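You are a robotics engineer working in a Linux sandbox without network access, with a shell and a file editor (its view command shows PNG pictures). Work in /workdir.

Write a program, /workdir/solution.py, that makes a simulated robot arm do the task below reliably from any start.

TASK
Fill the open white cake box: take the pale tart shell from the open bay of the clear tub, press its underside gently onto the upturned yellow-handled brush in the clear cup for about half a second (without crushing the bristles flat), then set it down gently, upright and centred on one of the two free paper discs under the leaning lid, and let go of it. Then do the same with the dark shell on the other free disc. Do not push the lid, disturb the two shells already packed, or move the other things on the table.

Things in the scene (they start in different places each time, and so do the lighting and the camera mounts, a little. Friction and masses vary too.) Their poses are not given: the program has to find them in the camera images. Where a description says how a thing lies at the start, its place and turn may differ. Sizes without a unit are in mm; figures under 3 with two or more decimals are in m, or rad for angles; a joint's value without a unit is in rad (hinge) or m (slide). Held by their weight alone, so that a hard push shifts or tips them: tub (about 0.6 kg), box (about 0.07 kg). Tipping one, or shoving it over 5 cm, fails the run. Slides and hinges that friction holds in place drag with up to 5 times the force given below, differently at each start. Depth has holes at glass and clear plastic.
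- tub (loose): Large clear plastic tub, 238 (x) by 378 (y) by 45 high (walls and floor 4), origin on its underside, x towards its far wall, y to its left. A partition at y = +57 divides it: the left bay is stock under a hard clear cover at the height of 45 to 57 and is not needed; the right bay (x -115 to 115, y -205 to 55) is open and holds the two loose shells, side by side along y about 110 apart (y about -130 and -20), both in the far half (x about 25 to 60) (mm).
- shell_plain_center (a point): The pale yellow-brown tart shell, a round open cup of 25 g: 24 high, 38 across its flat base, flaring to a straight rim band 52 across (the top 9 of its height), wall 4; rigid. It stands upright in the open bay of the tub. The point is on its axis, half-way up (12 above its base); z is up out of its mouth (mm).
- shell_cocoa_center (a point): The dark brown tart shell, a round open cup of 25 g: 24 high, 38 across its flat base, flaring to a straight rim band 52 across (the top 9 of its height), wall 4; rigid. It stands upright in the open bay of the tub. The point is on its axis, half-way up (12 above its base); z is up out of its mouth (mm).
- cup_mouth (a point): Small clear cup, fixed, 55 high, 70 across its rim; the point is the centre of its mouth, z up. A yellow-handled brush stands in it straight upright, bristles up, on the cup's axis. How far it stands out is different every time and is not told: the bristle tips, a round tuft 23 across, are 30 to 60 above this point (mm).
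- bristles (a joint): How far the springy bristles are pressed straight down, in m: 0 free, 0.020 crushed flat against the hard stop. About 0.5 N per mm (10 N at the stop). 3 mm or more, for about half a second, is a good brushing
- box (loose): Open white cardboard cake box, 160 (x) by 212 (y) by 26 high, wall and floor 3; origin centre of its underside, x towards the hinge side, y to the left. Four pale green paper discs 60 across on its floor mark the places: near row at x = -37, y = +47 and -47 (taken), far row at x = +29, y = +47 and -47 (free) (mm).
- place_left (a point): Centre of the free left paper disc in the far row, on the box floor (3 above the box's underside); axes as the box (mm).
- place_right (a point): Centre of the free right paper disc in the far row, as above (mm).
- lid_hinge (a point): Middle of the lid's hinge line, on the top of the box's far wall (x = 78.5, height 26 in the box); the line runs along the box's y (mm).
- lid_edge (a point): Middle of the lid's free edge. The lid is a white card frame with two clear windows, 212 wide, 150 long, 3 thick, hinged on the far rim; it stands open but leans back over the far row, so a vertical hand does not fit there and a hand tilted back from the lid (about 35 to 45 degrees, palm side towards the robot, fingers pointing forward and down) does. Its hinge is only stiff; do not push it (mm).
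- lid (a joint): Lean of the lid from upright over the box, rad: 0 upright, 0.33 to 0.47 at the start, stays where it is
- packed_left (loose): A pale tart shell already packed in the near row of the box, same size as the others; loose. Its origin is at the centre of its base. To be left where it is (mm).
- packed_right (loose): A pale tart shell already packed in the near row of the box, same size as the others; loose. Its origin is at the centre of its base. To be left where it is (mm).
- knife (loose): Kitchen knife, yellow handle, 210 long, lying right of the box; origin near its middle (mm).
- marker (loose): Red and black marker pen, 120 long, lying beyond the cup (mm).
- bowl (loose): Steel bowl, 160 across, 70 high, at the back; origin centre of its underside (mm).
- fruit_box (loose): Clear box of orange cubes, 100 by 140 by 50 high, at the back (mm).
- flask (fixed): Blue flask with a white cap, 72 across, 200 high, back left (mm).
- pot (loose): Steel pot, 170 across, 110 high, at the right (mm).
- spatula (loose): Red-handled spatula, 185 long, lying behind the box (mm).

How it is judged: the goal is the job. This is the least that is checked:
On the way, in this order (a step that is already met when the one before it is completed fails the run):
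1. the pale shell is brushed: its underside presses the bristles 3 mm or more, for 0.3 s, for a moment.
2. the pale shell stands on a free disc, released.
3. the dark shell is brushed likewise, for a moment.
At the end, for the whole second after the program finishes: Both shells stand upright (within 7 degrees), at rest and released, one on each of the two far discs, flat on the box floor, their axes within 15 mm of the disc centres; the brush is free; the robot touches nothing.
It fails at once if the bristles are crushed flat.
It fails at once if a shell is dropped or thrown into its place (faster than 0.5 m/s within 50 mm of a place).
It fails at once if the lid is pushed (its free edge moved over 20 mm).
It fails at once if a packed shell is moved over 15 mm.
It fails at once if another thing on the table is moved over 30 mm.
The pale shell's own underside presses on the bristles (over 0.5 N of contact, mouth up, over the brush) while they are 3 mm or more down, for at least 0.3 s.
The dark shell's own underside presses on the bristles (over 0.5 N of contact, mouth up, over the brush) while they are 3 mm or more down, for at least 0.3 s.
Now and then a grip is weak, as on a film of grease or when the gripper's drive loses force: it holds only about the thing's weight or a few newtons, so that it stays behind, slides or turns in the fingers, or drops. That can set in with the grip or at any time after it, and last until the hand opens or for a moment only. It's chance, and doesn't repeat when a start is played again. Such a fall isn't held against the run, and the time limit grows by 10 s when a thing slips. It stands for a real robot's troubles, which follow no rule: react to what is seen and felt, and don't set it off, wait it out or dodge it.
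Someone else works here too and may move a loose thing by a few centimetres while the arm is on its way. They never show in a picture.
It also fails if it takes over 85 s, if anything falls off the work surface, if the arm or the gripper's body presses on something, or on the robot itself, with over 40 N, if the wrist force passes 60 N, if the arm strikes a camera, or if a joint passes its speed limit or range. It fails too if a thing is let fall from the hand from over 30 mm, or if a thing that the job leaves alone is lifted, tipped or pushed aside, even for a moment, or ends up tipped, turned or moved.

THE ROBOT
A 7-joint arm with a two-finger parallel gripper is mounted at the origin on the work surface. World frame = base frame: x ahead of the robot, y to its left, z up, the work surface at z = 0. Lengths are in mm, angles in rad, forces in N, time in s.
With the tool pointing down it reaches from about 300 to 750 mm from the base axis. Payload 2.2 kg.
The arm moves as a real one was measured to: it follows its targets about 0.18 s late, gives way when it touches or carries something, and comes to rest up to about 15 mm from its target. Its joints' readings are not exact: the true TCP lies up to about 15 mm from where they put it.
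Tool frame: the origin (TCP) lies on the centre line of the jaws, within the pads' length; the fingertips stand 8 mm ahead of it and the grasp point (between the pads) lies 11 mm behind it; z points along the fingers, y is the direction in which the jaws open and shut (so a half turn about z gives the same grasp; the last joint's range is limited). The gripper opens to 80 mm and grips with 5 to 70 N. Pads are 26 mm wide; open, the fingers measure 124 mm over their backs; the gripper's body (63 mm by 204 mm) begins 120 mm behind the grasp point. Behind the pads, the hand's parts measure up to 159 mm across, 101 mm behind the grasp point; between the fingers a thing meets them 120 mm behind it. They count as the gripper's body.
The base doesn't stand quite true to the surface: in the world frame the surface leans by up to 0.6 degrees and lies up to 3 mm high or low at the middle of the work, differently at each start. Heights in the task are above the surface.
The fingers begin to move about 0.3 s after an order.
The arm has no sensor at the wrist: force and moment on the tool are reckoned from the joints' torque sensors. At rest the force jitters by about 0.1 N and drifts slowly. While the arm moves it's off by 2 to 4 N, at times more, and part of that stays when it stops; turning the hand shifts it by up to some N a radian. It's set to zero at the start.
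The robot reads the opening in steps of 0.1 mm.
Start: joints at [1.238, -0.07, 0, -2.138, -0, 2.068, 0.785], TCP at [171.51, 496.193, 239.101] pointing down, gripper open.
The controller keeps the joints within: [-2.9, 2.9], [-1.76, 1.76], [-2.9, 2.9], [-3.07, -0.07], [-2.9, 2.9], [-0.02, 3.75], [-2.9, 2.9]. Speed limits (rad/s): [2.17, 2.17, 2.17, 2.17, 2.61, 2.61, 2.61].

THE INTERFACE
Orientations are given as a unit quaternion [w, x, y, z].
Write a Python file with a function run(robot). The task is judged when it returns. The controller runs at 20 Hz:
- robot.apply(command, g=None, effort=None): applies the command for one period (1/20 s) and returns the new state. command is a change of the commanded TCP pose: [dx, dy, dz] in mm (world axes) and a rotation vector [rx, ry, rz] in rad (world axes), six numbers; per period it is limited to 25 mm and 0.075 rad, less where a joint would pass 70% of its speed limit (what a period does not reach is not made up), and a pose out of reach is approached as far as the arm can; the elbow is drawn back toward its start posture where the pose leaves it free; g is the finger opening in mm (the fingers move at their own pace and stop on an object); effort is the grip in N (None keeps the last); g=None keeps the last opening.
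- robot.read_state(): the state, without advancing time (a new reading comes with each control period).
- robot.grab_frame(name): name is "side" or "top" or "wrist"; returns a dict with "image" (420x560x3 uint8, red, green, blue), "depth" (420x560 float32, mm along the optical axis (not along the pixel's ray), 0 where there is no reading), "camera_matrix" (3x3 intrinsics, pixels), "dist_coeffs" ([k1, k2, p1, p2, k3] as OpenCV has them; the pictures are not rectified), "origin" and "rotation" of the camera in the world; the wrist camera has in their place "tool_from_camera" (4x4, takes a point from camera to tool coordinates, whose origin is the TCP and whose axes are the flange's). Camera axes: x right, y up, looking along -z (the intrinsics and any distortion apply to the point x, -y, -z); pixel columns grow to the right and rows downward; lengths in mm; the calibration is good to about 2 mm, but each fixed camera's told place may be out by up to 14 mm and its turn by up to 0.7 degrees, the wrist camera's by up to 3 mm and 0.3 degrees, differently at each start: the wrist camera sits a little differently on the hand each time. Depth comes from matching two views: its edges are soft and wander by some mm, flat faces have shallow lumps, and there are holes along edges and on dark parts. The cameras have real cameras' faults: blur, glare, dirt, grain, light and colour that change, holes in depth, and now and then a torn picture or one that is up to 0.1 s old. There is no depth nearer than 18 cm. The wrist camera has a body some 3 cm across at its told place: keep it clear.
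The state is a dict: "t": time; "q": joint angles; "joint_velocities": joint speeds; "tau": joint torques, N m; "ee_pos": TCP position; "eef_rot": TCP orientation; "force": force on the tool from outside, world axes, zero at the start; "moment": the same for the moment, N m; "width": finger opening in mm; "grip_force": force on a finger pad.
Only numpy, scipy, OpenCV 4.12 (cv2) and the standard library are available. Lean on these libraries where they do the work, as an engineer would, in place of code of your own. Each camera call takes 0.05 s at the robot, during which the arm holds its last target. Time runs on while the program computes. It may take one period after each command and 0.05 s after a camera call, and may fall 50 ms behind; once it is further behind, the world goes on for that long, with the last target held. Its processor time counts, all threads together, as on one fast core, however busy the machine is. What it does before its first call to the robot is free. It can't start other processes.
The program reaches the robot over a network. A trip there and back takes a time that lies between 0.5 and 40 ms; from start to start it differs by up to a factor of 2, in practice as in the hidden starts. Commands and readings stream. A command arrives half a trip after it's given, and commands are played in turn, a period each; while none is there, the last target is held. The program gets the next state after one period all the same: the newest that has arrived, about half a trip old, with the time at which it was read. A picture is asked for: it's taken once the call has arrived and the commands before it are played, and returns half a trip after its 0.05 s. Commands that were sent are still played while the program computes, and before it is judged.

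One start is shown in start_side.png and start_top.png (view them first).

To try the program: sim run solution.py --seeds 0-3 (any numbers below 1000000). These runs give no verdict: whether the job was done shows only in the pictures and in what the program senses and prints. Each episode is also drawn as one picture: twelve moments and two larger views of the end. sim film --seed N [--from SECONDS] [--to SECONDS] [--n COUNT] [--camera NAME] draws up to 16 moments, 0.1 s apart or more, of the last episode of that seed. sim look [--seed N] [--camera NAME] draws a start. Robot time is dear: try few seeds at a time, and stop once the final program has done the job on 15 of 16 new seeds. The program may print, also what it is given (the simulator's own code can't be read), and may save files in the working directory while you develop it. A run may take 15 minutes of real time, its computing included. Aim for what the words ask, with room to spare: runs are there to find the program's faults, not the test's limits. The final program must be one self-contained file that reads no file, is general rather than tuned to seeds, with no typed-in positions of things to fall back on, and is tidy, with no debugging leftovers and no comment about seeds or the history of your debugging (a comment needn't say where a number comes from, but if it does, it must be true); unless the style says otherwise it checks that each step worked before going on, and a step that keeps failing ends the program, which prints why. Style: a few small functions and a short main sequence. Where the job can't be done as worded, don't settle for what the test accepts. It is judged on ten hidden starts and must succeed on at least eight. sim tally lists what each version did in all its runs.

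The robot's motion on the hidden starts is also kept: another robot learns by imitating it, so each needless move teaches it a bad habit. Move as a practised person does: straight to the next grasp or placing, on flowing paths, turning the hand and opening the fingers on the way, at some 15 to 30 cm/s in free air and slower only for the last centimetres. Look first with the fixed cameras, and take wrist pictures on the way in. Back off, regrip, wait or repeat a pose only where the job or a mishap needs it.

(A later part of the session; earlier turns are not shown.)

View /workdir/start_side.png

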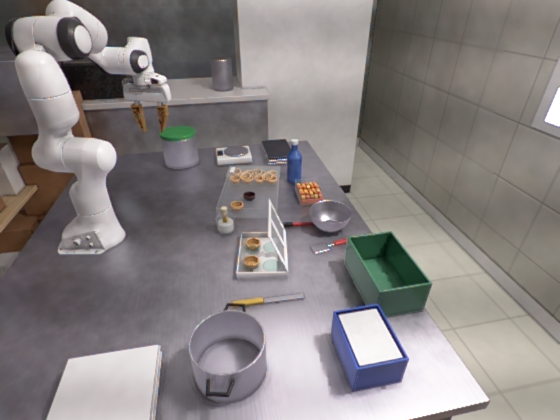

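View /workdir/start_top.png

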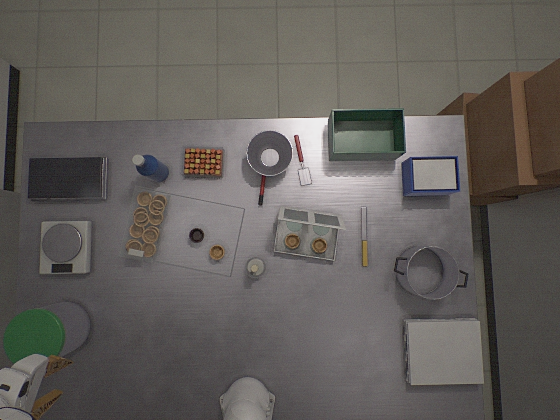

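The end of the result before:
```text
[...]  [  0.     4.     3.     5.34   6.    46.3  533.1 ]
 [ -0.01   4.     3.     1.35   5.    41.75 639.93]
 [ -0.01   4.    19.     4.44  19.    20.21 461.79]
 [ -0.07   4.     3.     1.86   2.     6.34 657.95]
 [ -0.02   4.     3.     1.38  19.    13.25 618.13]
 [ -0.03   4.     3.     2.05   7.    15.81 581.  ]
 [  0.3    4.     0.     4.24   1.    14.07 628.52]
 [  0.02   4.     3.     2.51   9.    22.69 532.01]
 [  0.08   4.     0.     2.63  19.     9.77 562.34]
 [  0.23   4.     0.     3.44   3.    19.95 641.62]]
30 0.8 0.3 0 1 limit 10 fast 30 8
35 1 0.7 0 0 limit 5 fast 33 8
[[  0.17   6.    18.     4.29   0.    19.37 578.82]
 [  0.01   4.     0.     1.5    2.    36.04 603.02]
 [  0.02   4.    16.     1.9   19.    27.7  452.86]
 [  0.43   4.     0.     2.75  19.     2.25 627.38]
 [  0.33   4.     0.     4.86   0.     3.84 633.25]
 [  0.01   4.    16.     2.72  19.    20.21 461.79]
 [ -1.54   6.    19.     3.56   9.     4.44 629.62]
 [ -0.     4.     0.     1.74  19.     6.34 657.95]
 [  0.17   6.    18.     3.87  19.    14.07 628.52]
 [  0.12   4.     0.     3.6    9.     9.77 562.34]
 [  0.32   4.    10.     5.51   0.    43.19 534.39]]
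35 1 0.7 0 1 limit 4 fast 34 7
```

```bash
cd /workdir; cat > dev/probe.py <<'E'
import pickle
def run(robot):
    d={n:[robot.grab_frame(n)] for n in ('top','side')}
    k='%d'%(d['top'][0]['origin'][0]*100);print(k)
    pickle.dump(d,open('/workdir/data/p9_%s.pkl'%k,'wb'))
E
sim run dev/probe.py --seeds 5,6,9,11,17,18,20,22 | grep -v peaks | paste - - -; cat > dev/v2.py <<'E'
import sys;sys.path.insert(0,'dev')
from base import *
import glob,pickle
o=[]
for fn in sorted(glob.glob('data/p9*.pkl')):
    d=pickle.load(open(fn,'rb'));v=View(d['top'][0]);a=[];print(fn,end=' ');survey(v,a)
    z=np.zeros((420,560));z[v.depth>0]=v.cloud(1)[:,2]
    c=cv2.applyColorMap(np.clip((z+20)*1.5,0,255).astype(np.uint8),cv2.COLORMAP_TURBO);c[v.depth==0]=0
    o.append(np.vstack([a[0],v.sample(c,np.dstack([GRID,0*GRID[...,0]+22]),0)[::-1,::-1]]))
cv2.imwrite('a.png',cv2.resize(np.vstack([np.hstack(o[:4]),np.hstack(o[4:8])]),None,fx=1.25,fy=1.25))
E
python3 dev/v2.py
```

View /workdir/a.png

```text
seed 5: ran (1.47 s)	  printed:	    52336
seed 6: ran (1.46 s)	  printed:	    52032
seed 9: ran (1.45 s)	  printed:	    54761
seed 11: ran (1.45 s)	  printed:	    52128
seed 17: ran (1.47 s)	  printed:	    51610
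seed 18: ran (1.47 s)	  printed:	    54184
seed 20: ran (1.47 s)	  printed:	    51092
seed 22: ran (1.47 s)	  printed:	    51411
8 run		
data/p9_51092.pkl tub 0.77 [384. 144.] -4.0 pale [438.  42.] 0.68 dark [435. 135.] 1.15 cup [567. -48.] 2.68 box [ 532. -346.] 4.0 [0.52 0.49 0.37 0.27 0.24 0.22] [ 0.003 -0.015  1.665]
data/p9_51411.pkl tub 0.72 [450. 300.] 4.0 pale [417. 273.] 0.68 dark [513. 288.] 1.20 cup [426.  -6.] 2.55 box [ 436. -262.] 0.0 [0.48 0.41 0.35 0.26 0.25 0.22] [-1.000e-03 -1.000e-03  5.743e+00]
data/p9_51610.pkl tub 0.56 [366. 318.] 8.0 pale [435. 285.] 0.51 dark [318. 315.] 1.19 cup [495.   3.] 2.65 box [ 521. -302.] 2.0 [0.52 0.51 0.41 0.37 0.32 0.29] [-0.003  0.01  -0.449]
data/p9_52032.pkl tub 0.80 [618. 216.] 4.0 pale [663. 123.] 0.69 dark [654. 225.] 1.17 cup [462. -72.] 2.61 box [ 551. -294.] -2.0 [0.51 0.49 0.28 0.27 0.24 0.22] [-4.000e-03 -6.000e-03  8.101e+00]
data/p9_52128.pkl tub 0.69 [522. 276.] 8.0 pale [543. 180.] 0.52 dark [492. 249.] 0.90 cup [492. -84.] 2.64 box [ 394. -313.] -4.0 [0.27 0.26 0.25 0.25 0.19 0.17] [-2.000e-03 -4.000e-03 -2.386e+00]
data/p9_52336.pkl tub 0.66 [456. 168.] -16.0 pale [402. 174.] 0.36 dark [423.  69.] 0.99 cup [648.  87.] 2.29 box [ 471. -187.] -11.0 [0.5  0.49 0.28 0.27 0.24 0.22] [-0.     0.008 -2.424]
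data/p9_54184.pkl tub 0.75 [648. 204.] -20.0 pale [669. 165.] 0.67 dark [573. 138.] 1.33 cup [483. -84.] 2.49 box [ 467. -283.] 6.0 [0.52 0.5  0.36 0.25 0.25 0.24] [ 8.0000e-03  6.0000e-03 -1.0192e+01]
data/p9_54761.pkl tub 0.38 [504. 180.] -24.0 pale [432. 123.] 0.57 dark [558. 150.] 1.13 cup [ 591. -123.] 2.51 box [ 488. -337.] -9.0 [0.52 0.51 0.34 0.27 0.27 0.25] [-5.000e-03 -6.000e-03  6.044e+00]
```

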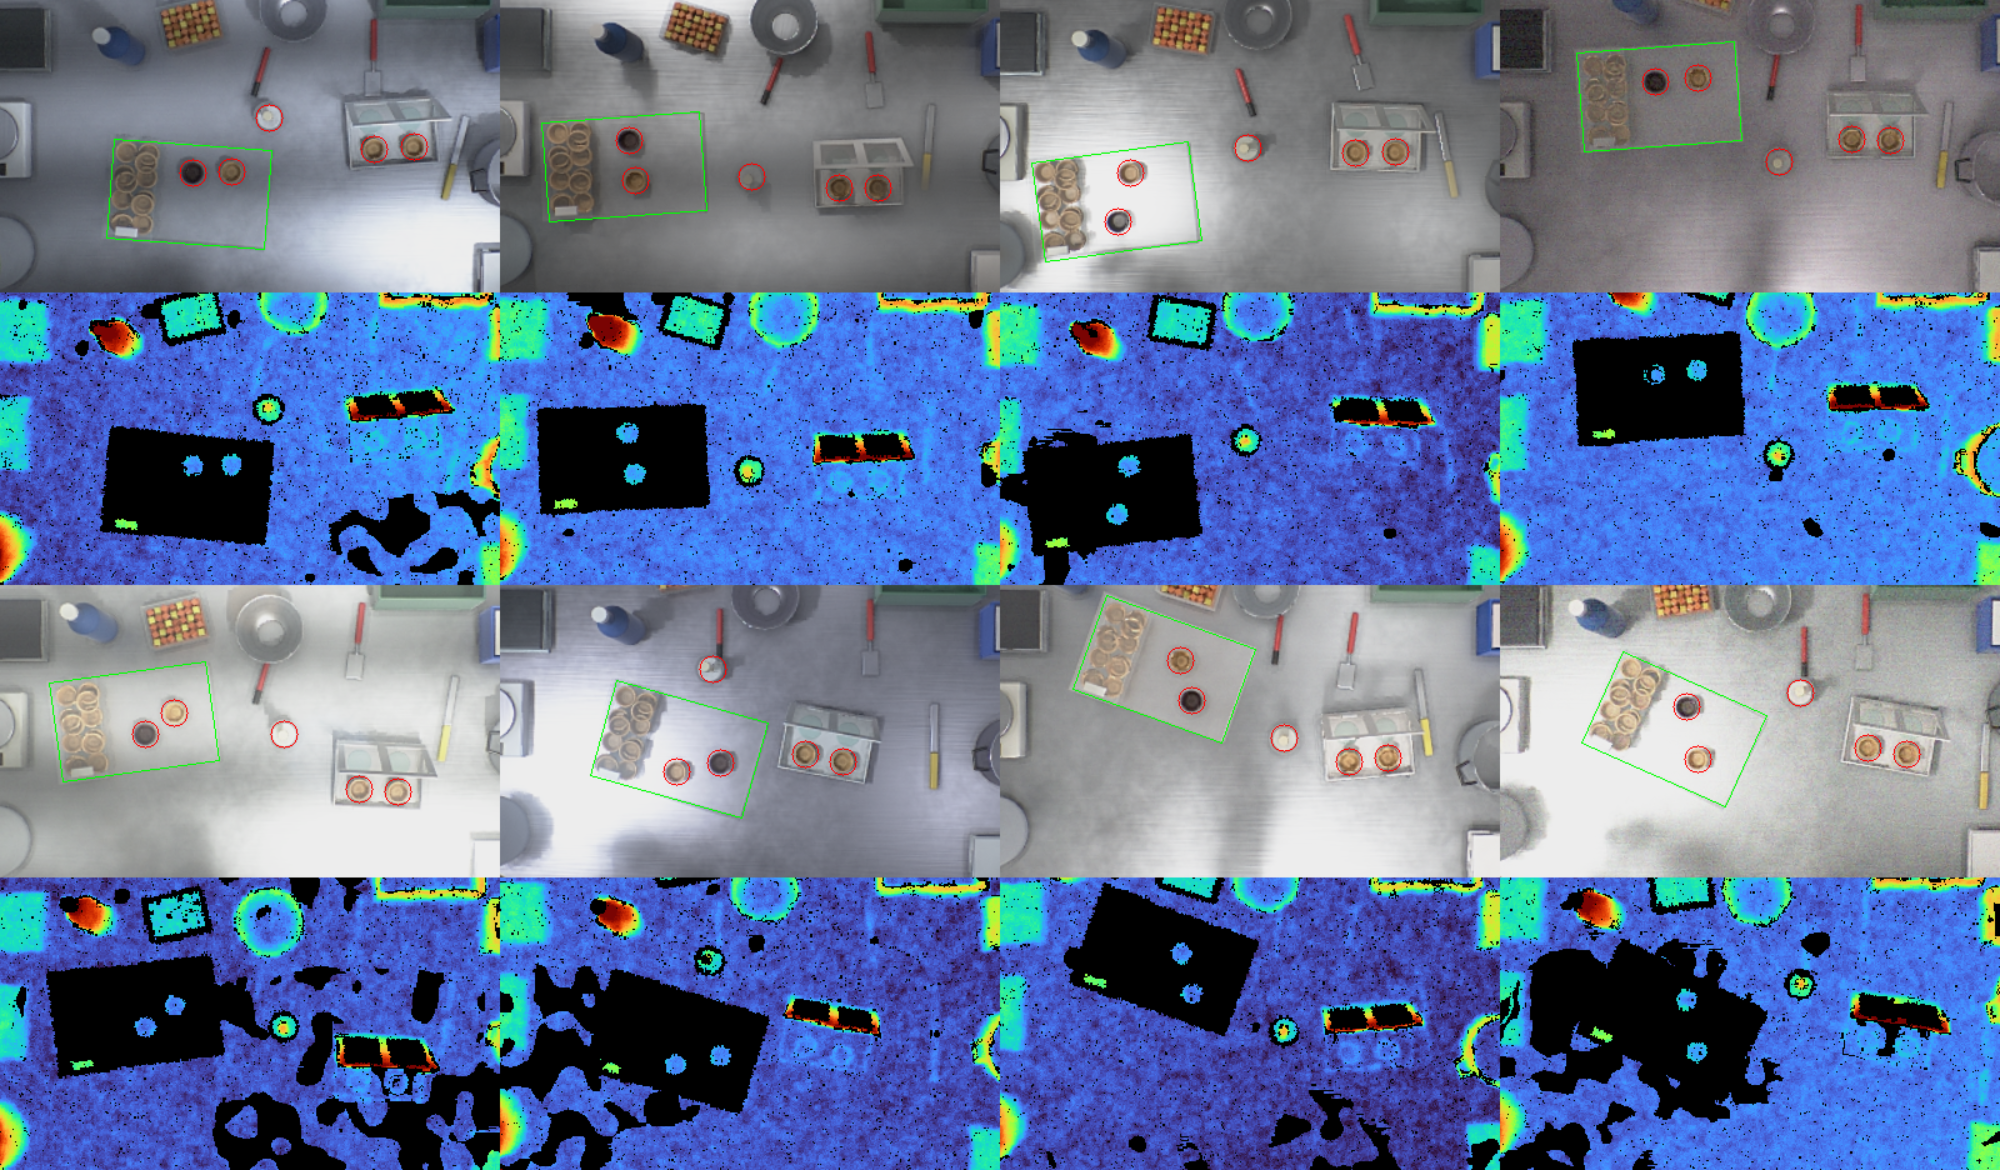

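```bash
cd /workdir; cat > solution.py <<'E'
"""Brush two tart shells and pack them into the cake box.

The top camera gives the layout; the wrist camera refines each target on the way in, so that
the arm's own position error cancels. The hand keeps one tilt from grasp to release: the shell
then stays upright and the hand fits under the lid. A pose is [x, y, z, yaw, tilt] (mm, rad).
"""
from collections import deque
from itertools import product

import cv2
import numpy as np
from scipy.optimize import least_squares
from scipy.spatial import cKDTree
from scipy.spatial.transform import Rotation

cv2.setNumThreads(1)

UP = np.array([0.0, 0.0, 1.0])
TILT = np.radians(31)           # clears the lid, yet keeps joints 4 and 6 off their limits
FAST, NEAR, SLOW, TOUCH = 260.0, 130.0, 60.0, 30.0      # mm/s
TURN_RATE = 0.8                 # rad/s
JOINT_SPEEDS = np.array([2.17] * 4 + [2.61] * 3)
OPEN, RELEASE, GRIP_FORCE = 74.0, 68.0, 20.0
SHELL_WIDTH = 52.0
GRASP_AHEAD, GRASP_HEIGHT = 3.0, 20.5       # TCP from the centre of the shell's base
PRESS_DEPTH, PRESS_FORCE = 8.0, (2.0, 6.5)  # aim in mm; least and greatest force in N
ATTEMPTS = 4

TUB_FLOOR, BOX_FLOOR = 4.0, 3.0
PACKED = [(-37, 47), (-37, -47)]
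PLACES = {"pale": (29, -47), "dark": (29, 47)}
SHELL_PROFILE = np.array([(-1, 4), (16, 4), (22, 15), (22.5, 24), (28, 24)], float)     # radius, height


class Failure(Exception):
    """The job cannot be finished."""


class Mishap(Exception):
    """A step went wrong in a way that another attempt may mend."""


# ---------------------------------------------------------------- geometry

def unit(v):
    return v / np.linalg.norm(v)


def ahead(yaw):
    return np.array([np.cos(yaw), np.sin(yaw), 0.0])


def turn(yaw):
    return Rotation.from_euler("z", yaw).as_matrix()


def quat_matrix(quat):
    return Rotation.from_quat(quat, scalar_first=True).as_matrix()


def hand_rotation(pose):
    """Fingers down, tilted forward along the heading; takes one pose or many."""
    yaw, tilt = pose[..., 3], pose[..., 4]
    return Rotation.from_euler("ZYX", np.stack([yaw, -tilt, 0 * yaw + np.pi], -1))


def shifted(pose, up=0.0, back=0.0):
    return pose + np.r_[up * UP - back * ahead(pose[3]), 0, 0]


def backed_off(pose, distance):
    return shifted(pose, distance * np.cos(pose[4]), distance * np.sin(pose[4]))


def in_world(frame, x, y, z=0.0):
    """A point of a thing whose frame is [x, y, z, yaw]."""
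    return frame[:3] + turn(frame[3]) @ [x, y, z]


def lattice(xs, ys, zs):
    return np.array(list(product(xs, ys, zs)), float)


def circles(*radii_and_heights):
    angles = np.linspace(0, 2 * np.pi, 12, endpoint=False)
    return np.array([(r * np.cos(a), r * np.sin(a), z) for r, z in radii_and_heights for a in angles])


# ---------------------------------------------------------------- pictures

class View:
    """A picture with its camera's pose in the world, and the table plane seen in it."""

    def __init__(self, frame, tcp=None, hand=None):
        self.image, self.depth = frame["image"], frame["depth"]
        self.K, self.dist = frame["camera_matrix"], frame["dist_coeffs"]
        self.tcp, self.hand = tcp, hand
        if tcp is None:
            self.origin, axes = frame["origin"], quat_matrix(frame["rotation"])
        else:
            mount = frame["tool_from_camera"]
            self.origin, axes = tcp + hand @ mount[:3, 3], hand @ mount[:3, :3]
        self.axes = axes * [1, -1, -1]
        self.plane = table_plane(self.cloud(step=8))

    def project(self, points):
        c = (points - self.origin) @ self.axes
        x, y = np.moveaxis(np.clip(c[..., :2] / np.maximum(c[..., 2:], 1.0), -1.5, 1.5), -1, 0)
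        k1, k2, p1, p2, k3 = self.dist
        r2 = x * x + y * y
        radial = 1 + r2 * (k1 + r2 * (k2 + r2 * k3))
        u = x * radial + 2 * p1 * x * y + p2 * (r2 + 2 * x * x)
        v = y * radial + 2 * p2 * x * y + p1 * (r2 + 2 * y * y)
        return np.float32(np.stack([u, v], -1) * np.diag(self.K)[:2] + self.K[:2, 2])

    def cloud(self, step, centre=None, radius=None):
        """World points of every step-th pixel, or of those that show a ball about centre."""
        mask = np.zeros(self.depth.shape, np.uint8)
        if centre is None:
            mask[:] = 1
        else:
            size = 1.2 * radius * self.K[0, 0] / max((centre - self.origin) @ self.axes[:, 2], 100)
            cv2.circle(mask, tuple(int(c) for c in self.project(centre)), int(size), 1, -1)
        v, u = np.array(np.nonzero((self.depth * mask)[::step, ::step])) * step
        if not len(u):
            return np.empty((0, 3))
        xy = cv2.undistortPoints(np.float32(np.c_[u, v])[:, None], self.K, self.dist)[:, 0]
        return self.origin + np.c_[xy, np.ones(len(xy))] @ self.axes.T * self.depth[v, u, None]

    def table(self, xy):
        return xy[..., :2] @ self.plane[:2] + self.plane[2]

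    def level(self, xy, height):
        """Looks at a grid held at a height over the table.

        Returns the log colours there and the height of what is seen (NaN without depth)."""
        points = np.dstack([xy, self.table(xy) + height])
        pixels, rays = self.project(points), points - self.origin
        colour = cv2.remap(self.image, pixels, None, cv2.INTER_LINEAR, borderMode=cv2.BORDER_REPLICATE)
        depth = cv2.remap(self.depth, pixels, None, cv2.INTER_NEAREST)
        seen = height + rays[..., 2] * (depth / (rays @ self.axes[:, 2]) - 1)
        return np.log(np.float32(colour) + 8), np.where(depth > 0, seen, np.nan)


def table_plane(points):
    """Slopes and offset of z over x and y."""
    points = points[np.abs(points[:, 2]) < 40]
    if len(points) < 50:
        return np.zeros(3)
    rows = np.c_[points[:, :2], np.ones(len(points))]
    plane = np.array([0, 0, np.median(points[:, 2])])
    for band in (10, 5, 3, 2):
        gap = np.abs(points[:, 2] - rows @ plane)
        on = gap <= max(band, np.median(gap))
        plane = np.linalg.lstsq(rows[on], points[on, 2], rcond=None)[0]
    return plane


def grid(centre, half_x, half_y, cell):
    nx, ny = int(half_x / cell), int(half_y / cell)
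    return np.moveaxis(np.mgrid[-nx:nx + 1, -ny:ny + 1], 0, -1) * cell + np.asarray(centre)[:2]


def cell_size(xy):
    return xy[1, 0, 0] - xy[0, 0, 0]


def ring_mean(xy, layer, inner, outer):
    r = np.linalg.norm(grid((0, 0), outer, outer, cell_size(xy)), axis=2)
    ring = np.float32((r >= inner) & (r <= outer))
    return cv2.filter2D(np.float32(layer), -1, ring / ring.sum())


def spot_contrast(xy, layer):
    """How far a shell-sized spot stands out of its surroundings."""
    return ring_mean(xy, layer, 0, 24) - ring_mean(xy, layer, 31, 42)


def peak(xy, score):
    at = np.unravel_index(np.argmax(score), score.shape)
    return xy[at], score[at]


def match(view, xy, layers, stencil, yaws):
    """Turns and slides a stencil over map layers; returns the best frame and its score."""
    layers, n, found = np.float32(np.dstack(layers)), len(stencil) // 2, []
    for yaw in yaws:
        turned = cv2.warpAffine(stencil, cv2.getRotationMatrix2D((n, n), np.degrees(yaw), 1), stencil.shape[:2])
        found.append((*peak(xy[n:, n:], cv2.matchTemplate(layers, turned, cv2.TM_CCORR)), yaw))
    centre, score, yaw = max(found, key=lambda f: f[1])
    return np.r_[centre, view.table(centre), yaw], score


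def stencil(*regions):
    """One layer for each (region that should be high, region that should be low)."""
    return np.float32(np.dstack([high / high.sum() - low / max(np.sum(low), 1) for high, low in regions]))


def distance_to(xy, centres):
    return np.min([np.linalg.norm(xy - np.asarray(c)[:2], axis=-1) for c in centres], axis=0)


def outside_of(xy, centre, half):
    return np.max(np.abs(xy - centre) - half, axis=-1)


# ---------------------------------------------------------------- finding things

def find_tub(view, xy):
    """The tub is a rectangular hole in the depth, with warm-coloured stock at its left end."""
    colour, seen = view.level(xy, 35)
    warm = colour[..., 0] - colour[..., 2]
    local = grid((0, 0), 240, 240, cell_size(xy))
    wall, stock = outside_of(local, (0, -20), (122, 192)), outside_of(local, (0, 112), (110, 50))
    shape = stencil(((wall < 0) & (wall > -20), (wall > 0) & (wall < 16)), (stock < 0, (stock > 6) & (stock < 30)))
    return match(view, xy, [np.isnan(seen), np.clip(warm - np.median(warm), 0, 0.4)], shape,
                 np.radians(np.arange(-45, 46, 3)))


def find_cup(view, xy):
    """The cup is a small tall spot inside a ring without depth."""
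    seen = view.level(xy, 60)[1]
    centre, score = peak(xy, ring_mean(xy, (seen > 30) & (seen < 135), 0, 24)
                         + 0.5 * ring_mean(xy, np.isnan(seen), 29, 38) - ring_mean(xy, seen > 22, 46, 62))
    return np.r_[centre, view.table(centre)], score


def find_box_from_above(view, xy, pale):
    """The box is a pair of pale shells beside the high edge of the lid."""
    local = grid((0, 0), 130, 130, cell_size(xy))
    shape = stencil((distance_to(local, PACKED) < 6, False), (outside_of(local, (20, 0), (14, 100)) < 0, False))
    return match(view, xy, [pale, 0.5 * (view.level(xy, 160)[1] > 100)], shape, np.radians(np.arange(-30, 31, 3)))


def survey(view):
    """The layout as the top camera shows it, or None if something is missing."""
    xy = grid((500, 0), 500, 700, 4.0)
    colour, seen = view.level(xy, 22)
    pale, dark = spot_contrast(xy, colour[..., 0] - colour[..., 2]), -spot_contrast(xy, colour.mean(2))
    island = spot_contrast(xy, ~np.isnan(seen))
    tub, tub_score = find_tub(view, xy)
    in_tub = (xy - tub[:2]) @ turn(tub[3])[:2, :2]
    bay = outside_of(in_tub, (0, -75), (105, 115)) < 0
    pale_xy, pale_score = peak(xy, (pale + 0.15 * island) * bay)
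    dark_xy, dark_score = peak(xy, (dark + 0.3 * island) * bay * (distance_to(xy, [pale_xy]) > 48))
    cup, cup_score = find_cup(view, xy)
    box, box_score = find_box_from_above(view, xy, pale * (outside_of(in_tub, (0, -20), (130, 200)) > 0))
    if min(tub_score / 0.3, pale_score / 0.15, dark_score / 0.25, cup_score / 0.6, box_score / 0.25) < 1:
        return None
    shells = {name: np.r_[at, view.table(at) + TUB_FLOOR] for name, at in (("pale", pale_xy), ("dark", dark_xy))}
    return Scene(tub, cup, box, shells)


def profile_gap(points, base, axis):
    """Signed distance of points from the inside and rim of a shell."""
    height = (points - base) @ axis
    section = np.c_[np.linalg.norm(points - base - np.outer(height, axis), axis=1), height]
    edges, rel = np.diff(SHELL_PROFILE, axis=0), section[:, None] - SHELL_PROFILE[:-1]
    along = np.clip((rel * edges).sum(2) / (edges ** 2).sum(1), 0, 1)
    gaps = np.linalg.norm(rel - along[..., None] * edges, axis=2)
    side = np.sign(edges[:, 0] * rel[..., 1] - edges[:, 1] * rel[..., 0])
    return (gaps * side)[np.arange(len(points)), gaps.argmin(1)]


def fit_shell(points, base, axis, free_tilt=False):
    """Fits the shell's shape to points; returns its base and axis, or None for a poor fit."""
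    if len(points) < 40:
        return None
    points = points[::len(points) // 250 + 1]

    def placed(x):
        tipped = Rotation.from_rotvec(np.r_[x[3:], 0] / 25).apply(axis) if free_tilt else axis
        return base + x[:3] + 12 * (axis - tipped), tipped

    fit = least_squares(lambda x: profile_gap(points, *placed(x)), np.zeros(5 if free_tilt else 3),
                        loss="soft_l1", ftol=1e-3, max_nfev=12)
    return placed(fit.x) if np.mean(np.abs(fit.fun) < 2) > 0.65 else None


def off_the_fingers(view, points, width):
    x, y, z = ((points - view.tcp) @ view.hand).T
    return points[(np.abs(y) < width / 2 - 4) | (np.abs(x) > 18) | (z > 13)]


def find_shell(view, name, near, reach, others, width):
    """Centre of the base of the named shell, standing upright within reach of a point."""
    xy = grid(near, reach + 40, reach + 40, 2.5)
    floor = max(near[2] - view.table(near), 0) if near[2] > 60 else 2.0
    colour, rim = view.level(xy, floor + 22)
    inside = view.level(xy, floor + 6)[1]
    score = ring_mean(xy, np.abs(rim - floor - 21) < 8, 21, 26) + ring_mean(xy, np.abs(inside - floor - 6) < 7, 0, 13)
    score -= ring_mean(xy, np.abs(rim - floor - 21) < 8, 31, 38)
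    yellow = spot_contrast(xy, colour[..., 1] - colour[..., 2]) > 0.1
    allowed = (yellow == (name == "pale")) & (distance_to(xy, [near]) < reach) & (distance_to(xy, others) > 35)
    centre, best = peak(xy, score * allowed)
    if best < 1.1:
        return None
    base = np.r_[centre, view.table(centre) + floor]
    points = off_the_fingers(view, view.cloud(2, base + 15 * UP, 30), width)
    points = points[(distance_to(points[:, :2], [centre]) < 27) & (np.abs(points[:, 2] - base[2] - 15) < 25)]
    fit = fit_shell(points, base, UP)
    return None if fit is None else fit[0]


def find_held(view, base, axis):
    """Base and axis of the shell between the fingers, in the tool frame."""
    middle = view.tcp + view.hand @ (base + 12 * axis)
    points = off_the_fingers(view, view.cloud(3, middle, 34), SHELL_WIDTH)
    points = points[np.linalg.norm(points - middle, axis=1) < 34]
    fit = fit_shell(points, view.tcp + view.hand @ base, view.hand @ axis, free_tilt=True)
    return None if fit is None else ((fit[0] - view.tcp) @ view.hand, fit[1] @ view.hand)


def find_brush(view, near):
    """Centre of the bristle tips: a flat round top 85 to 115 over the table."""
    points = view.cloud(2, near, 60)
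    height = points[:, 2] - view.table(points)
    points = points[(distance_to(points[:, :2], [near]) < 48) & (height > 76) & (height < 124)
                    & (np.linalg.norm(points - view.tcp, axis=1) > 42)]
    if len(points) < 25:
        return None
    top = points[np.abs(points[:, 2] - np.percentile(points[:, 2], 70)) < 3]
    top = top[distance_to(top[:, :2], [np.median(top, axis=0)]) < 17]
    if len(top) < 25:
        return None
    centre, size, _ = cv2.minAreaRect(np.float32(top[:, :2]))
    return np.r_[centre, np.median(top[:, 2])] if 17 < min(size) and max(size) < 30 else None


def box_stencil(cell):
    local = grid((0, 0), 140, 140, cell)
    disc = distance_to(local, PACKED + list(PLACES.values()))
    wall = np.abs(outside_of(local, (0, 0), (78.5, 104.5)))
    return stencil(((disc < 30) & (disc > 20), (disc > 30) & (disc < 39)), (wall < 2.5, (wall > 5) & (wall < 10)))


BOX_STENCIL = box_stencil(2.0)


def find_box(view, near):
    """The box's frame from its green discs and the top of its walls."""
    xy = grid(near, 190, 190, 2.0)
    colour, seen = view.level(xy, BOX_FLOOR)
    green = colour[..., 1] - colour[..., 0]
    floor = np.abs(seen - BOX_FLOOR) < 6
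    if floor.sum() < 1000:
        return None
    green = np.clip((green - np.median(green[floor])) / 0.1, 0, 1) * ~(seen > 14)
    walls = np.abs(view.level(xy, 24)[1] - 22) < 8
    box, score = match(view, xy, [green, 0.5 * walls], BOX_STENCIL, near[3] + np.radians(np.arange(-9, 10, 1.5)))
    return box if score > 0.2 else None


class Estimate:
    """A thing's place, which counts as sure while the last two sightings agree."""

    def __init__(self, value):
        self.value, self.last, self.sure = value, None, False

    def add(self, sighting):
        if sighting is not None:
            self.sure = self.last is not None and np.linalg.norm((sighting - self.last)[:3]) < 4.5
            self.value = (2 * sighting + self.last) / 3 if self.sure else sighting
            self.last = sighting

    def doubt(self):
        self.last, self.sure = None, False


# ---------------------------------------------------------------- keeping clear

def outline(half_x, half_y, z, step=10):
    xs, ys = (np.linspace(-h, h, int(2 * h / step) + 1) for h in (half_x, half_y))
    return np.vstack([lattice(xs, (-half_y, half_y), [z]), lattice((-half_x, half_x), ys, [z])])


def hand_points(width, laden):
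    """Points on the fingers, body, wrist, camera and any held shell, in the tool frame."""
    fingers = [lattice((-13, 13), (-y, -width / 2, width / 2, y), [z])
               for z in (8, -12, -35, -60, -85) for y in [width / 2 + np.interp(-z, (-8, 30, 112), (8, 22, 40))]]
    parts = fingers + [outline(25, width / 2 + 40, -112, 25), outline(31.5, 102, -131, 25), outline(31.5, 102, -170, 30),
                       circles((45, -210)), circles((15, -165)) + [70, -25, 0]]
    if laden:
        shell = circles((19, 0), (26, 24)) - [GRASP_AHEAD, 0, GRASP_HEIGHT]
        parts.append(hand_rotation(np.r_[0, 0, 0, 0, TILT]).inv().apply(shell))
    return np.vstack(parts)


LIDS = np.array([(78.5 - s * np.sin(lean), y, 26 + s * np.cos(lean))
                 for lean, s, y in product((0.33, 0.47), range(0, 151, 10), np.linspace(-106, 106, 22))])
BOX_POINTS = np.vstack([outline(80, 106, 26), LIDS] + [circles((26, 27)) + [x, y, 0] for x, y in PACKED])
TUB_POINTS = np.vstack([outline(117, 187, 45) - [0, 20, 0], lattice(range(-119, 120, 14), range(57, 170, 14), [57])])
BRUSH_POINTS = circles((12, 0), (12, -15), (12, -30), (35, -30), (35, -45), (35, -60))


class Scene:
    """Where things are thought to be."""

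    def __init__(self, tub, cup, box, shells):
        self.tub, self.box = tub, Estimate(box)
        self.brush = Estimate(cup + 115 * UP)       # as high as it can be, until it is seen
        self.shells = {name: Estimate(base) for name, base in shells.items()}

    def other_shells(self, name):
        return ([in_world(self.box.value, x, y, BOX_FLOOR) for x, y in PACKED]
                + [shell.value for other, shell in self.shells.items() if other != name])

    def obstacles(self, name, brush=True):
        parts = [points @ turn(frame[3]).T + frame[:3]
                 for points, frame in ((TUB_POINTS, self.tub), (BOX_POINTS, self.box.value))]
        parts += [circles((26, 24)) + base for base in self.other_shells(name)]
        return cKDTree(np.vstack(parts + [BRUSH_POINTS + self.brush.value] * brush))


def clearance(obstacles, hand, poses, enough):
    points = hand @ hand_rotation(poses).inv().as_matrix() + poses[:, None, :3]
    return np.minimum(obstacles.query(points, distance_upper_bound=enough)[0].min(1), enough)


def best_heading(obstacles, hand, pose_at, point, slant):
    """A heading that keeps the hand clear, close to slant from the radial direction.

    A tilted hand that points straight away from the base runs out of elbow and wrist."""
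    slants = np.radians(np.arange(0, 86, 5))
    yaws = np.arctan2(point[1], point[0]) + slants
    room = np.array([clearance(obstacles, hand, np.array([backed_off(pose_at(yaw), d) for d in (0, 30, 60)]), 25).min()
                     for yaw in yaws])
    return yaws[np.argmin(np.abs(slants - slant) + ((25 - room) / 13) ** 2)]


def easy_slant(point):
    return np.interp(np.hypot(*point[:2]), (400, 680), np.radians((60, 32)))


def detour(obstacles, hand, start, end, margin=35):
    """No waypoint if the straight way is free, else the one that lengthens it least."""
    left = np.cross(UP, unit((end - start)[:3] + 1e-6))
    vias = [start + f * (end - start) + np.r_[side * left + rise * UP, 0, 0]
            for f, side, rise in product((0.5, 0.2, 0.8), (0, -50, 50, -100, 100, -160), (0, 30, 60, 100))]
    vias.sort(key=lambda via: round(np.linalg.norm((via - start)[:3]) + np.linalg.norm((end - via)[:3]), 3))
    at_ends, shortfalls = clearance(obstacles, hand, np.array([start, end]), margin), []
    for via in vias:
        poses = np.vstack([np.linspace(start, via, 10), np.linspace(via, end, 10)])
        wanted = np.min([room + 0.15 * np.linalg.norm(poses[:, :3] - pose[:3], axis=1)
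                         for room, pose in zip(at_ends, (start, end))], axis=0)
        shortfalls.append(np.max(np.minimum(wanted, margin) - clearance(obstacles, hand, poses, margin)))
        if shortfalls[-1] < 4:
            break
    best = int(np.argmin(shortfalls))
    return [vias[best]] if best else []


# ---------------------------------------------------------------- moving

class Arm:
    """Follows a point that runs from goal to goal; a moving average rounds off its corners.

    The arm's lasting error is trimmed away by comparing it with the path as it was a lag ago."""
    SUBSTEP, SMOOTHING, LAGS = 0.01, 34, (0.13, 0.2, 0.27, 0.36)
    LOOK_INTERVAL, LOOK_TIME = 0.3, 0.07

    def __init__(self, robot):
        self.robot, self.state = robot, robot.read_state()
        self.states = deque([self.state], 8)
        rotation = Rotation.from_quat(self.state["eef_rot"], scalar_first=True)
        forward = rotation.apply([1, 0, 0])
        self.lead = np.r_[self.tcp, np.arctan2(forward[1], forward[0]), 0]
        self.trail = deque([self.lead] * self.SMOOTHING, self.SMOOTHING)
        self.path = deque([np.r_[self.time, self.lead]], 16)
        self.sent, self.trim = (self.tcp, rotation), np.zeros(6)
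        self.pace, self.looked, self.opening = 1.0, -1.0, OPEN
        self.held = None        # base and axis of the gripped shell, in the tool frame
        self.touching = False   # while in contact the trim stands still

    tcp = property(lambda self: self.state["ee_pos"])
    time = property(lambda self: self.state["t"])
    width = property(lambda self: self.state["width"])
    force = property(lambda self: np.mean([s["force"] for s in list(self.states)[-3:]], axis=0))

    def record(self, state):
        self.state = state
        self.states.append(state)

    def advance(self, goal, speed, duration):
        for _ in range(max(1, round(duration * self.pace / self.SUBSTEP))):
            gap = goal - self.lead
            time_left = max(np.linalg.norm(gap[:3]) / speed, np.linalg.norm(gap[3:]) / TURN_RATE)
            self.lead = goal if time_left <= self.SUBSTEP else self.lead + gap * self.SUBSTEP / time_left
            self.trail.append(self.lead)
        return np.mean(self.trail, axis=0)

    def tracking_error(self):
        times, *columns = np.array(self.path).T
        lagged = np.array([np.interp(self.time - np.array(self.LAGS), times, c) for c in columns]).T
        due = lagged.mean(0)
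        speed = np.linalg.norm((lagged[0] - lagged[-1])[:3]) / (self.LAGS[-1] - self.LAGS[0])
        twist = hand_rotation(due) * Rotation.from_quat(self.state["eef_rot"], scalar_first=True).inv()
        return np.r_[due[:3] - self.tcp, twist.as_rotvec()], speed

    def step(self, goal, speed, look=None):
        """One control period towards goal, followed by a look if one is wanted and due."""
        looking = look is not None and self.time - self.looked > self.LOOK_INTERVAL
        strain = np.max(np.abs(self.state["joint_velocities"]) / JOINT_SPEEDS)
        self.pace = np.clip(self.pace * np.clip(0.5 / max(strain, 0.1), 0.6, 1.15), 0.4, 1)
        pose = self.advance(goal, speed, 0.05 + looking * self.LOOK_TIME / 2)
        error, pace = self.tracking_error()
        if not self.touching:
            self.trim += error * np.repeat((0.14, 0.07), 3) / (1 + (pace / 150) ** 2)
        self.path.append(np.r_[self.time, pose])
        target = pose[:3] + self.trim[:3], Rotation.from_rotvec(self.trim[3:]) * hand_rotation(pose)
        command = np.r_[target[0] - self.sent[0], (target[1] * self.sent[1].inv()).as_rotvec()]
        command /= max(1, np.linalg.norm(command[:3]) / 24, np.linalg.norm(command[3:]) / 0.07)
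        self.sent = self.sent[0] + command[:3], Rotation.from_rotvec(command[3:]) * self.sent[1]
        self.record(self.robot.apply(command, self.opening, GRIP_FORCE))
        if self.held is not None and self.width < SHELL_WIDTH - 12:
            self.held = None
            raise Mishap("the shell slipped out of the fingers")
        if looking:
            look(self.wrist_view())
            self.path.append(np.r_[self.time - 0.05, pose])
            self.advance(goal, speed, self.LOOK_TIME / 2)

    def wrist_view(self):
        before, frame = self.state, self.robot.grab_frame("wrist")
        self.record(self.robot.read_state())
        self.looked = self.time
        share = np.clip(1 - 0.05 / max(self.time - before["t"], 0.05), 0, 1)
        both = Rotation.from_quat([before["eef_rot"], self.state["eef_rot"]], scalar_first=True)
        return View(frame, before["ee_pos"] + share * (self.tcp - before["ee_pos"]),
                    both.mean([1 - share, share]).as_matrix())

    def move(self, goal, speed, look=None):
        """Heads for goal() and returns without stopping, so that moves flow into one another."""
        while np.abs(goal() - self.lead).max() > 1e-6:
            self.step(goal(), speed, look)

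    def wait(self, goal, done, seconds, look=None, speed=NEAR):
        """Stays with goal() until done(); tells whether that came about in time."""
        deadline = self.time + seconds
        while not done():
            if self.time > deadline:
                return False
            self.step(goal(), speed, look)
        return True

    def pause(self, seconds):
        self.wait(lambda: self.lead, lambda: False, seconds)

    def gap(self, pose):
        return np.linalg.norm(pose[:3] - self.tcp)

    def halt(self, pose):
        """Drops the rest of the path."""
        self.lead = pose
        self.trail.extend([pose] * self.SMOOTHING)

    def carrying_pose(self, base, yaw):
        """The pose that has the held shell upright with its base at a point."""
        offset, axis = self.held
        pose = np.r_[base, yaw, np.clip(np.arctan2(axis[0], -axis[2]), TILT - 0.02, TILT + 0.15)]
        pose[:3] -= hand_rotation(pose).apply(offset)
        return pose


def travel(arm, scene, name, goal, look=None, look_within=170):
    """Goes to goal() around whatever is in the way, looking over the last stretch."""
    hand, planned = hand_points(arm.opening or SHELL_WIDTH, arm.held is not None), goal()
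    legs = [lambda via=via: via for via in detour(scene.obstacles(name), hand, arm.lead, planned)] + [goal]
    for leg in legs:
        while np.abs(leg() - arm.lead).max() > 1e-6:
            arm.step(leg(), FAST, look if arm.gap(goal()) < look_within else None)


def watch_held(arm, view):
    """Follows the shell if it has slid or turned in the fingers."""
    seen = find_held(view, *arm.held)
    if seen is not None:
        arm.held = (arm.held[0] + 2 * seen[0]) / 3, unit(arm.held[1] + 2 * seen[1])


# ---------------------------------------------------------------- the steps of the job

def grasp_pose(base, yaw):
    return np.r_[base + GRASP_AHEAD * ahead(yaw) + GRASP_HEIGHT * UP, yaw, TILT]


def pick(arm, scene, name):
    shell = scene.shells[name]
    shell.doubt()
    arm.opening = OPEN
    yaw = best_heading(scene.obstacles(name), hand_points(OPEN, False), lambda yaw: grasp_pose(shell.value, yaw),
                       shell.value, easy_slant(shell.value))

    def above(distance):
        return lambda: backed_off(grasp_pose(shell.value, yaw), distance)

    def look(view):
        shell.add(find_shell(view, name, shell.value, 65, scene.other_shells(name)[:2], arm.width))

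    travel(arm, scene, name, above(105), look)
    arm.move(above(65), NEAR, look)
    if not arm.wait(above(65), lambda: shell.last is not None, 1.5, look):
        raise Mishap(f"the {name} shell is not where it was seen")
    arm.move(above(36), NEAR, look)
    if not arm.wait(above(36), lambda: shell.sure and off_line(arm, above(0)()) < 6, 2.5, look):
        raise Mishap(f"could not line up with the {name} shell")
    arm.move(above(0), SLOW, look)
    arm.wait(above(0), lambda: arm.gap(above(0)()) < 3.5, 1.5, speed=SLOW)
    arm.opening = 0.0
    arm.wait(above(0), lambda: arm.state["grip_force"] > 0.5 * GRIP_FORCE, 1.2, speed=SLOW)
    if abs(arm.width - SHELL_WIDTH) > 5:
        raise Mishap(f"the fingers closed to {arm.width:.0f} mm, not on the {name} shell's rim")
    hand = quat_matrix(arm.state["eef_rot"])
    arm.held = (shell.value - arm.tcp) @ hand * [1, 0, 1], UP @ hand
    lifted = shifted(arm.lead, 40, 10)
    arm.move(lambda: lifted, NEAR)


def off_line(arm, pose):
    """The TCP's distance from the line along the fingers through pose."""
    return np.linalg.norm(np.cross(arm.tcp - pose[:3], hand_rotation(pose).apply(UP)))


def reach_brush(arm, scene, name):
    """Brings the shell over the brush; the first time from behind, where the camera sees the tuft."""
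    brush = scene.brush
    yaw = best_heading(scene.obstacles(name, brush=False), hand_points(SHELL_WIDTH, True),
                       lambda yaw: grasp_pose(brush.value - 35 * UP * (not brush.sure), yaw),
                       brush.value, easy_slant(brush.value) - 0.2)

    def over(up, back=0):
        return lambda: shifted(arm.carrying_pose(brush.value, yaw), up, back)

    def look(view):
        watch_held(arm, view)
        brush.add(find_brush(view, brush.value))

    if brush.sure:
        travel(arm, scene, name, over(24), lambda view: watch_held(arm, view))
        return over
    travel(arm, scene, name, over(22, 70), look)
    if not arm.wait(over(22, 65), lambda: brush.sure, 2.5, look):
        raise Mishap("the brush is not to be seen")
    arm.move(over(20, 10), NEAR)
    return over


def brush_shell(arm, scene, name):
    over = reach_brush(arm, scene, name)
    arm.move(over(8), SLOW)
    arm.wait(over(8), lambda: arm.gap(over(8)()) < 7, 1.5)
    free, (least, most) = arm.force[2], PRESS_FORCE
    depth = PRESS_DEPTH
    arm.wait(over(-depth), lambda: arm.force[2] - free > most or arm.gap(over(-depth)()) < 3, 2.0, speed=TOUCH)
    if arm.force[2] - free < least:
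        depth += 4
        arm.wait(over(-depth), lambda: arm.force[2] - free > least + 1, 0.8, speed=TOUCH)
    arm.wait(lambda: arm.lead, lambda: arm.force[2] - free > most, 0.25)
    pressed = arm.force[2] - free
    arm.move(over(18), NEAR)
    if pressed < least:
        raise Mishap(f"the {name} shell did not press on the bristles")


def place_point(scene, name):
    return in_world(scene.box.value, *PLACES[name], BOX_FLOOR)


def set_down(arm, goal):
    """Lowers the shell until it is felt to stand, and lets go."""
    arm.move(lambda: shifted(goal(), 8), SLOW)
    arm.wait(lambda: shifted(goal(), 8), lambda: arm.gap(goal()) < 17, 1.5)
    free = arm.force[2]
    arm.wait(lambda: shifted(goal(), -4), lambda: arm.force[2] - free > 2.5 and arm.gap(goal()) < 6
             or arm.force[2] - free > 8, 1.5, speed=TOUCH)
    if arm.gap(goal()) > 10:
        raise Mishap("the shell met something on the way down")
    arm.halt(np.r_[arm.lead[:2], arm.tcp[2], arm.lead[3:]])
    arm.held, arm.opening, arm.touching = None, RELEASE, True
    arm.wait(lambda: arm.lead, lambda: arm.width > SHELL_WIDTH + 8, 1.5)
    arm.touching = False


def back_out(arm, look=None):
    """Leaves along the slope that passes between the lid and the packed shells."""
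    start = arm.lead
    arm.move(lambda: shifted(start, 33, 11), NEAR)
    arm.move(lambda: shifted(start, 95, 65), 180, look)


def place(arm, scene, name):
    box = scene.box
    box.doubt()

    def over(up, back=0):
        return lambda: shifted(arm.carrying_pose(place_point(scene, name), box.value[3]), up, back)

    def look(view):
        watch_held(arm, view)
        box.add(find_box(view, box.value))

    travel(arm, scene, name, over(105, 80), look)
    arm.move(over(70, 48), NEAR, look)
    if not arm.wait(over(70, 48), lambda: box.sure, 2.5, look):
        raise Mishap("the box is not to be seen")
    arm.move(over(34, 10), 90, look)
    set_down(arm, over(0))
    scene.shells[name] = Estimate(place_point(scene, name))
    back_out(arm)


def run(robot):
    scene = survey(View(robot.grab_frame("top")))
    arm = Arm(robot)
    try:
        for name in PLACES:
            pick(arm, scene, name)
            brush_shell(arm, scene, name)
            place(arm, scene, name)
        arm.pause(0.5)
    except (Failure, Mishap) as reason:
        print(f"Stopped: {reason}.")
E
cat > dev/t8.py <<'E'
import sys;sys.path[:0]=['.','dev']
from solution import *
import solution as S,glob,pickle,time
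np.set_printoptions(suppress=True,linewidth=200,precision=1)
for fn in sorted(glob.glob('data/p*.pkl')):
    d=pickle.load(open(fn,'rb'));t=time.time();v=View(d['top'][0]);s=survey(v);t=time.time()-t
    xy=grid((500,0),500,700,4.);c,_=v.level(xy,22)
    print(fn,'%.2f'%t,s.tub*[1,1,1,57.3],s.shells['pale'].value,s.shells['dark'].value,s.brush.value,s.box.value*[1,1,1,57.3],'%.2f %.2f %.2f'%(find_tub(v,xy)[1],find_cup(v,xy)[1],find_box_from_above(v,xy,spot_contrast(xy,c[...,0]-c[...,2]))[1]))
top,_,log,frames=pickle.load(open('data/h.pkl','rb'));sc=survey(View(top))
prof=[]
for k,(f,n,s) in enumerate(frames):
    b=log[n-1][1];r=[]
    for dl in (0,.025,.05,.075):
        sh=1-dl/(s['t']-b['t']);both=Rotation.from_quat([b['eef_rot'],s['eef_rot']],scalar_first=True)
        v=View(f,b['ee_pos']+sh*(s['ee_pos']-b['ee_pos']),both.mean([1-sh,sh]).as_matrix());t=time.time()
        r.append(find_shell(v,'pale',sc.shells['pale'].value,65,sc.other_shells('pale')[:2],s['width']));t=time.time()-t
    print(k,s['ee_pos'],*r,'%.3f'%t,find_shell(v,'dark',sc.shells['dark'].value,65,sc.other_shells('pale')[:2],s['width']),find_brush(v,sc.brush.value))
    if k==19:
        P=v.cloud(1,r[-1]+15*UP,35)-r[-1];rr=np.hypot(P[:,0],P[:,1]);prof=[(i,round(float(np.median(P[(rr>=i-.5)&(rr<i+.5),2])),1)) for i in range(2,28)]
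print(prof)
E
OMP_NUM_THREADS=1 OPENBLAS_NUM_THREADS=1 python3 dev/t8.py
```

```text
data/p0_870.pkl 0.49 [392.  280.    2.1   6. ] [428.  240.    6.5] [412. 144.   7.] [ 564.  -144.   120.4] [ 476.  -364.     6.1    6. ] 0.93 1.18 0.56
data/p1_874.pkl 0.49 [596.  196.    7.2  -6. ] [596.   68.   10.1] [628. 156.  11.] [ 476.  -112.   119.1] [ 432.  -296.     2.4   -9. ] 0.86 1.25 0.49
data/p2_873.pkl 0.48 [428.  304.   11.6  21. ] [436.  292.   15.5] [528.  196.   14.7] [480.  12. 125.] [ 472.  -256.     8.8    0. ] 0.80 1.28 0.58
data/p3_872.pkl 0.46 [420.  312.   -1.9   6. ] [468.  208.    0.8] [376.  220.    1.8] [576.    0.  109.2] [ 584.  -232.    -7.7    9. ] 0.87 1.17 0.53
data/p9_51092.pkl 0.46 [388.  164.    0.6  -6. ] [436.   44.    6.3] [436.  136.    5.1] [568.  -48.  118.8] [ 532.  -344.     7.7    6. ] 0.97 1.31 0.55
data/p9_51411.pkl 0.48 [452.  308.    5.1   3. ] [416.  272.    9.2] [512.  288.    9.1] [424.   -8.  120.4] [ 436.  -260.     5.7    0. ] 0.95 1.19 0.51
data/p9_51610.pkl 0.49 [368.  336.    1.6   6. ] [436.  288.    4.9] [320.  316.    5.6] [496.   4. 113.] [ 520. -304.   -5.    0.] 0.77 1.32 0.62
data/p9_52032.pkl 0.45 [620.  232.    4.7   3. ] [664.  124.    9.1] [652.  224.    8.7] [464.  -72.  121.9] [ 552.  -292.     7.7    0. ] 0.91 1.25 0.61
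data/p9_52128.pkl 0.42 [520.  292.   -4.2   6. ] [544.  180.    0.1] [492. 252.  -0.] [492. -84. 112.] [220.  572.   -4.4  27. ] 0.84 1.31 0.46
data/p9_52336.pkl 0.39 [464.  188.   -0.8 -18. ] [400.  176.    3.2] [424.   68.    2.4] [648.   88.  113.5] [ 472.  -188.    -3.5  -12. ] 0.72 0.94 0.53
data/p9_54184.pkl 0.43 [656.  220.   -3.5 -21. ] [668.  164.    0.3] [572.  140.   -0.7] [484.  -84.  108.4] [ 468.  -284.    -7.9    6. ] 0.90 1.18 0.53
data/p9_54761.pkl 0.38 [512.  196.    2.6 -24. ] [432.  124.    7.4] [556.  148.    6.7] [ 592.  -124.   119.1] [ 488.  -336.     5.7   -9. ] 0.59 1.15 0.57
0 [174.  495.4 239.3] [436.6 286.6  17.3] [436.3 287.2  17.5] [436.  287.8  17.7] [435.9 288.3  18.1] 0.013 None None
1 [192.2 483.7 229.6] [441.4 287.3  15.1] [438.9 288.2  16.4] [436.4 288.8  17.4] [434.  289.5  19.3] 0.009 None None
2 [226.6 451.3 216.1] [444.5 286.8  13.9] [440.8 287.3  16. ] [437.  289.7  17.6] [433.2 291.5  19.4] 0.012 None None
3 [266.8 408.8 198.6] None None None None 0.006 None None
4 [310.5 358.9 177.8] None None None None 0.004 None None
5 [350.5 310.7 159. ] None None None None 0.006 None None
6 [385.3 266.8 142.9] None None None None 0.004 None None
7 [402.7 236.6 126.9] [438.5 285.9  10.8] [437.4 287.3  11.9] [436.4 288.9  12.8] [435.4 290.3  13.8] 0.011 None None
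8 [414.2 222.8 121. ] [437.8 287.2  12.1] [437.  287.6  12.3] [436.4 287.7  12.3] [435.9 287.9  12.2] 0.009 None None
9 [415.8 223.4 121.7] [435.9 287.8  12.1] [435.9 287.8  12. ] [435.8 287.6  11.9] [435.7 287.5  11.8] 0.014 None None
10 [416.  225.  122.8] [435.5 288.7  12.3] [435.6 288.4  12.1] [435.7 288.   11.9] [435.7 287.6  11.7] 0.015 None None
11 [415.7 226.6 123.5] [435.8 288.6  11.8] [435.8 288.1  11.7] [435.9 287.8  11.6] [435.9 287.5  11.4] 0.014 None None
12 [415.6 227.9 121.9] [436.  288.7  11. ] [435.9 288.5  11.4] [435.9 288.4  11.7] [435.9 288.3  12. ] 0.010 None None
13 [413.1 238.3 106.3] [434.3 290.9   7.6] [434.7 289.6   9.3] [434.9 288.3  10.8] [435.5 287.   12.6] 0.009 None None
14 [413.  252.   86.7] [434.3 290.2   8.2] [434.1 288.9   9.3] [434.  287.6  10.5] [433.8 286.3  11.7] 0.009 None None
15 [420.3 261.8  70.3] [432.9 289.1   8. ] [432.6 288.6   9.2] [432.3 288.   10.3] [432.  287.5  11.5] 0.010 None None
16 [421.9 260.9  63.5] [432.7 288.3  10.2] [432.5 288.4  10.4] [432.5 288.4  10.5] [432.2 288.5  10.7] 0.009 None None
17 [422.4 261.2  61.4] [432.1 288.7  10.3] [432.2 288.5  10.4] [432.3 288.5  10.6] [432.3 288.   10.9] 0.014 None None
18 [422.9 261.6  59.6] [432.6 288.4  10.4] [432.6 288.4  10.6] [432.6 288.3  10.8] [432.5 288.3  11. ] 0.009 None None
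19 [423.6 261.8  58. ] [432.7 288.6  10.6] [432.7 288.8  10.8] [432.7 288.7  10.9] [432.6 288.7  11.1] 0.014 None None
20 [424.  262.4  58.2] [432.6 288.8  11. ] [432.6 288.7  10.9] [432.5 288.6  10.9] [432.5 288.5  10.9] 0.014 None None
21 [424.5 263.1  58.8] [432.9 288.4  11.2] [432.9 288.7  11.2] [432.8 288.6  11.2] [432.8 288.5  11.2] 0.009 None None
22 [432.  214.8 138.2] [433.7 284.   17.8] [434.2 285.2  14.3] [434.6 286.5  10.7] [435.2 287.6   7.2] 0.011 None None
23 [425.2 208.  148.8] [434.8 283.3  10.4] [434.9 283.9  10.7] [435.1 284.5  10.8] [435.4 285.5  11.3] 0.009 None None
24 [429.5 187.  149.7] [437.3 279.9  11.8] [436.2 282.3  11.5] [435.1 284.9  11.1] [434.  287.4  10.8] 0.011 None None
25 [436.6 149.7 158.8] [439.3 278.6  12. ] [437.5 281.9  11.2] [435.7 285.7  10.6] [433.9 288.9   9.8] 0.014 [528.5 190.8  10.6] None
26 [444.7 103.5 170. ] [441.2 276.4  11.6] [438.4 280.4  10.9] [436.1 284.1  10. ] [433.4 288.    9.3] 0.009 [527.2 191.2   9.6] None
27 [452.3  59.7 180.5] [440.7 276.2  11.3] [438.  279.7  10.3] [435.  283.2   9.7] [432.3 286.8   8.9] 0.009 [527.5 189.8   9.7] None
28 [457.6  20.4 188.8] [440.1 279.   10.3] [437.8 281.6   9.8] [435.6 284.5   9.5] [433.3 287.1   9. ] 0.008 [527.5 189.    9.5] None
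29 [459.1  -2.3 193. ] [438.  281.5  10.4] [436.9 282.4   9.9] [435.6 284.    9.9] [434.5 284.8   9.4] 0.011 [527.8 187.   10.1] [480.8   6.1 104.2]
30 [459.4  -8.5 194.2] [436.3 283.6   9.4] [436.3 283.7   9.4] [436.2 283.7   9.4] [436.1 283.7   9.4] 0.008 [529.1 185.6  10.1] [481.4   4.9 104.6]
31 [459.5  -8.8 194.6] [435.8 283.6   9.2] [435.8 283.6   9.2] [435.8 283.7   9.2] [435.7 283.8   9.3] 0.010 [528.8 185.3  10.2] [481.9   4.5 104.3]
32 [459.5  -9.3 194.8] [435.8 283.1   9.1] [436.  283.7   9.6] [436.  283.8   9.6] [436.  283.9   9.6] 0.010 [528.8 185.    9.9] [481.    4.6 104.4]
33 [459.6  -9.  195. ] [435.5 284.1   9.4] [435.6 284.1   9.4] [435.6 284.    9.5] [435.7 284.    9.5] 0.010 [528.9 185.3  10.5] [481.5   4.  104.5]
34 [463.5  -3.6 189.5] [438.6 287.    7.4] [437.4 285.6   8. ] [436.3 284.6   8.8] [435.1 283.3   9.4] 0.008 [528.5 184.4  10.1] [480.1   4.4 104.8]
35 [467.7   7.7 168.1] [436.2 286.2   7. ] [435.9 284.7   8.2] [435.5 283.9   9.8] [435.2 282.8  11.3] 0.012 [529.1 186.   12.8] [480.7   5.1 106.3]
36 [471.6  13.7 152.3] [436.2 285.6   8.8] [435.8 285.3   9.6] [435.5 285.1  10.2] [435.4 284.8  11.1] 0.010 [528.9 186.8  11.7] [482.    5.  105.7]
37 [474.2  13.7 149.2] [435.7 285.5  10.7] [435.6 285.6  10.6] [435.2 285.5  10.6] [435.4 285.6  10.5] 0.009 [529.  187.3  11.3] [481.5   7.1 105. ]
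38 [474.8  13.7 149.7] [435.5 284.7  10.6] [435.5 284.7  10.5] [435.4 284.6  10.5] [435.4 284.6  10.4] 0.008 [529.  186.9  10.8] [481.    6.2 105. ]
[(2, 4.1), (3, 4.2), (4, 4.3), (5, 4.3), (6, 4.0), (7, 4.2), (8, 4.3), (9, 4.3), (10, 4.2), (11, 4.1), (12, 4.1), (13, 4.2), (14, 4.2), (15, 4.3), (16, 4.6), (17, 5.8), (18, 7.7), (19, 10.3), (20, 12.6), (21, 14.6), (22, 18.6), (23, 22.3), (24, 23.3), (25, 23.0), (26, 21.9), (27, 19.2)]
```

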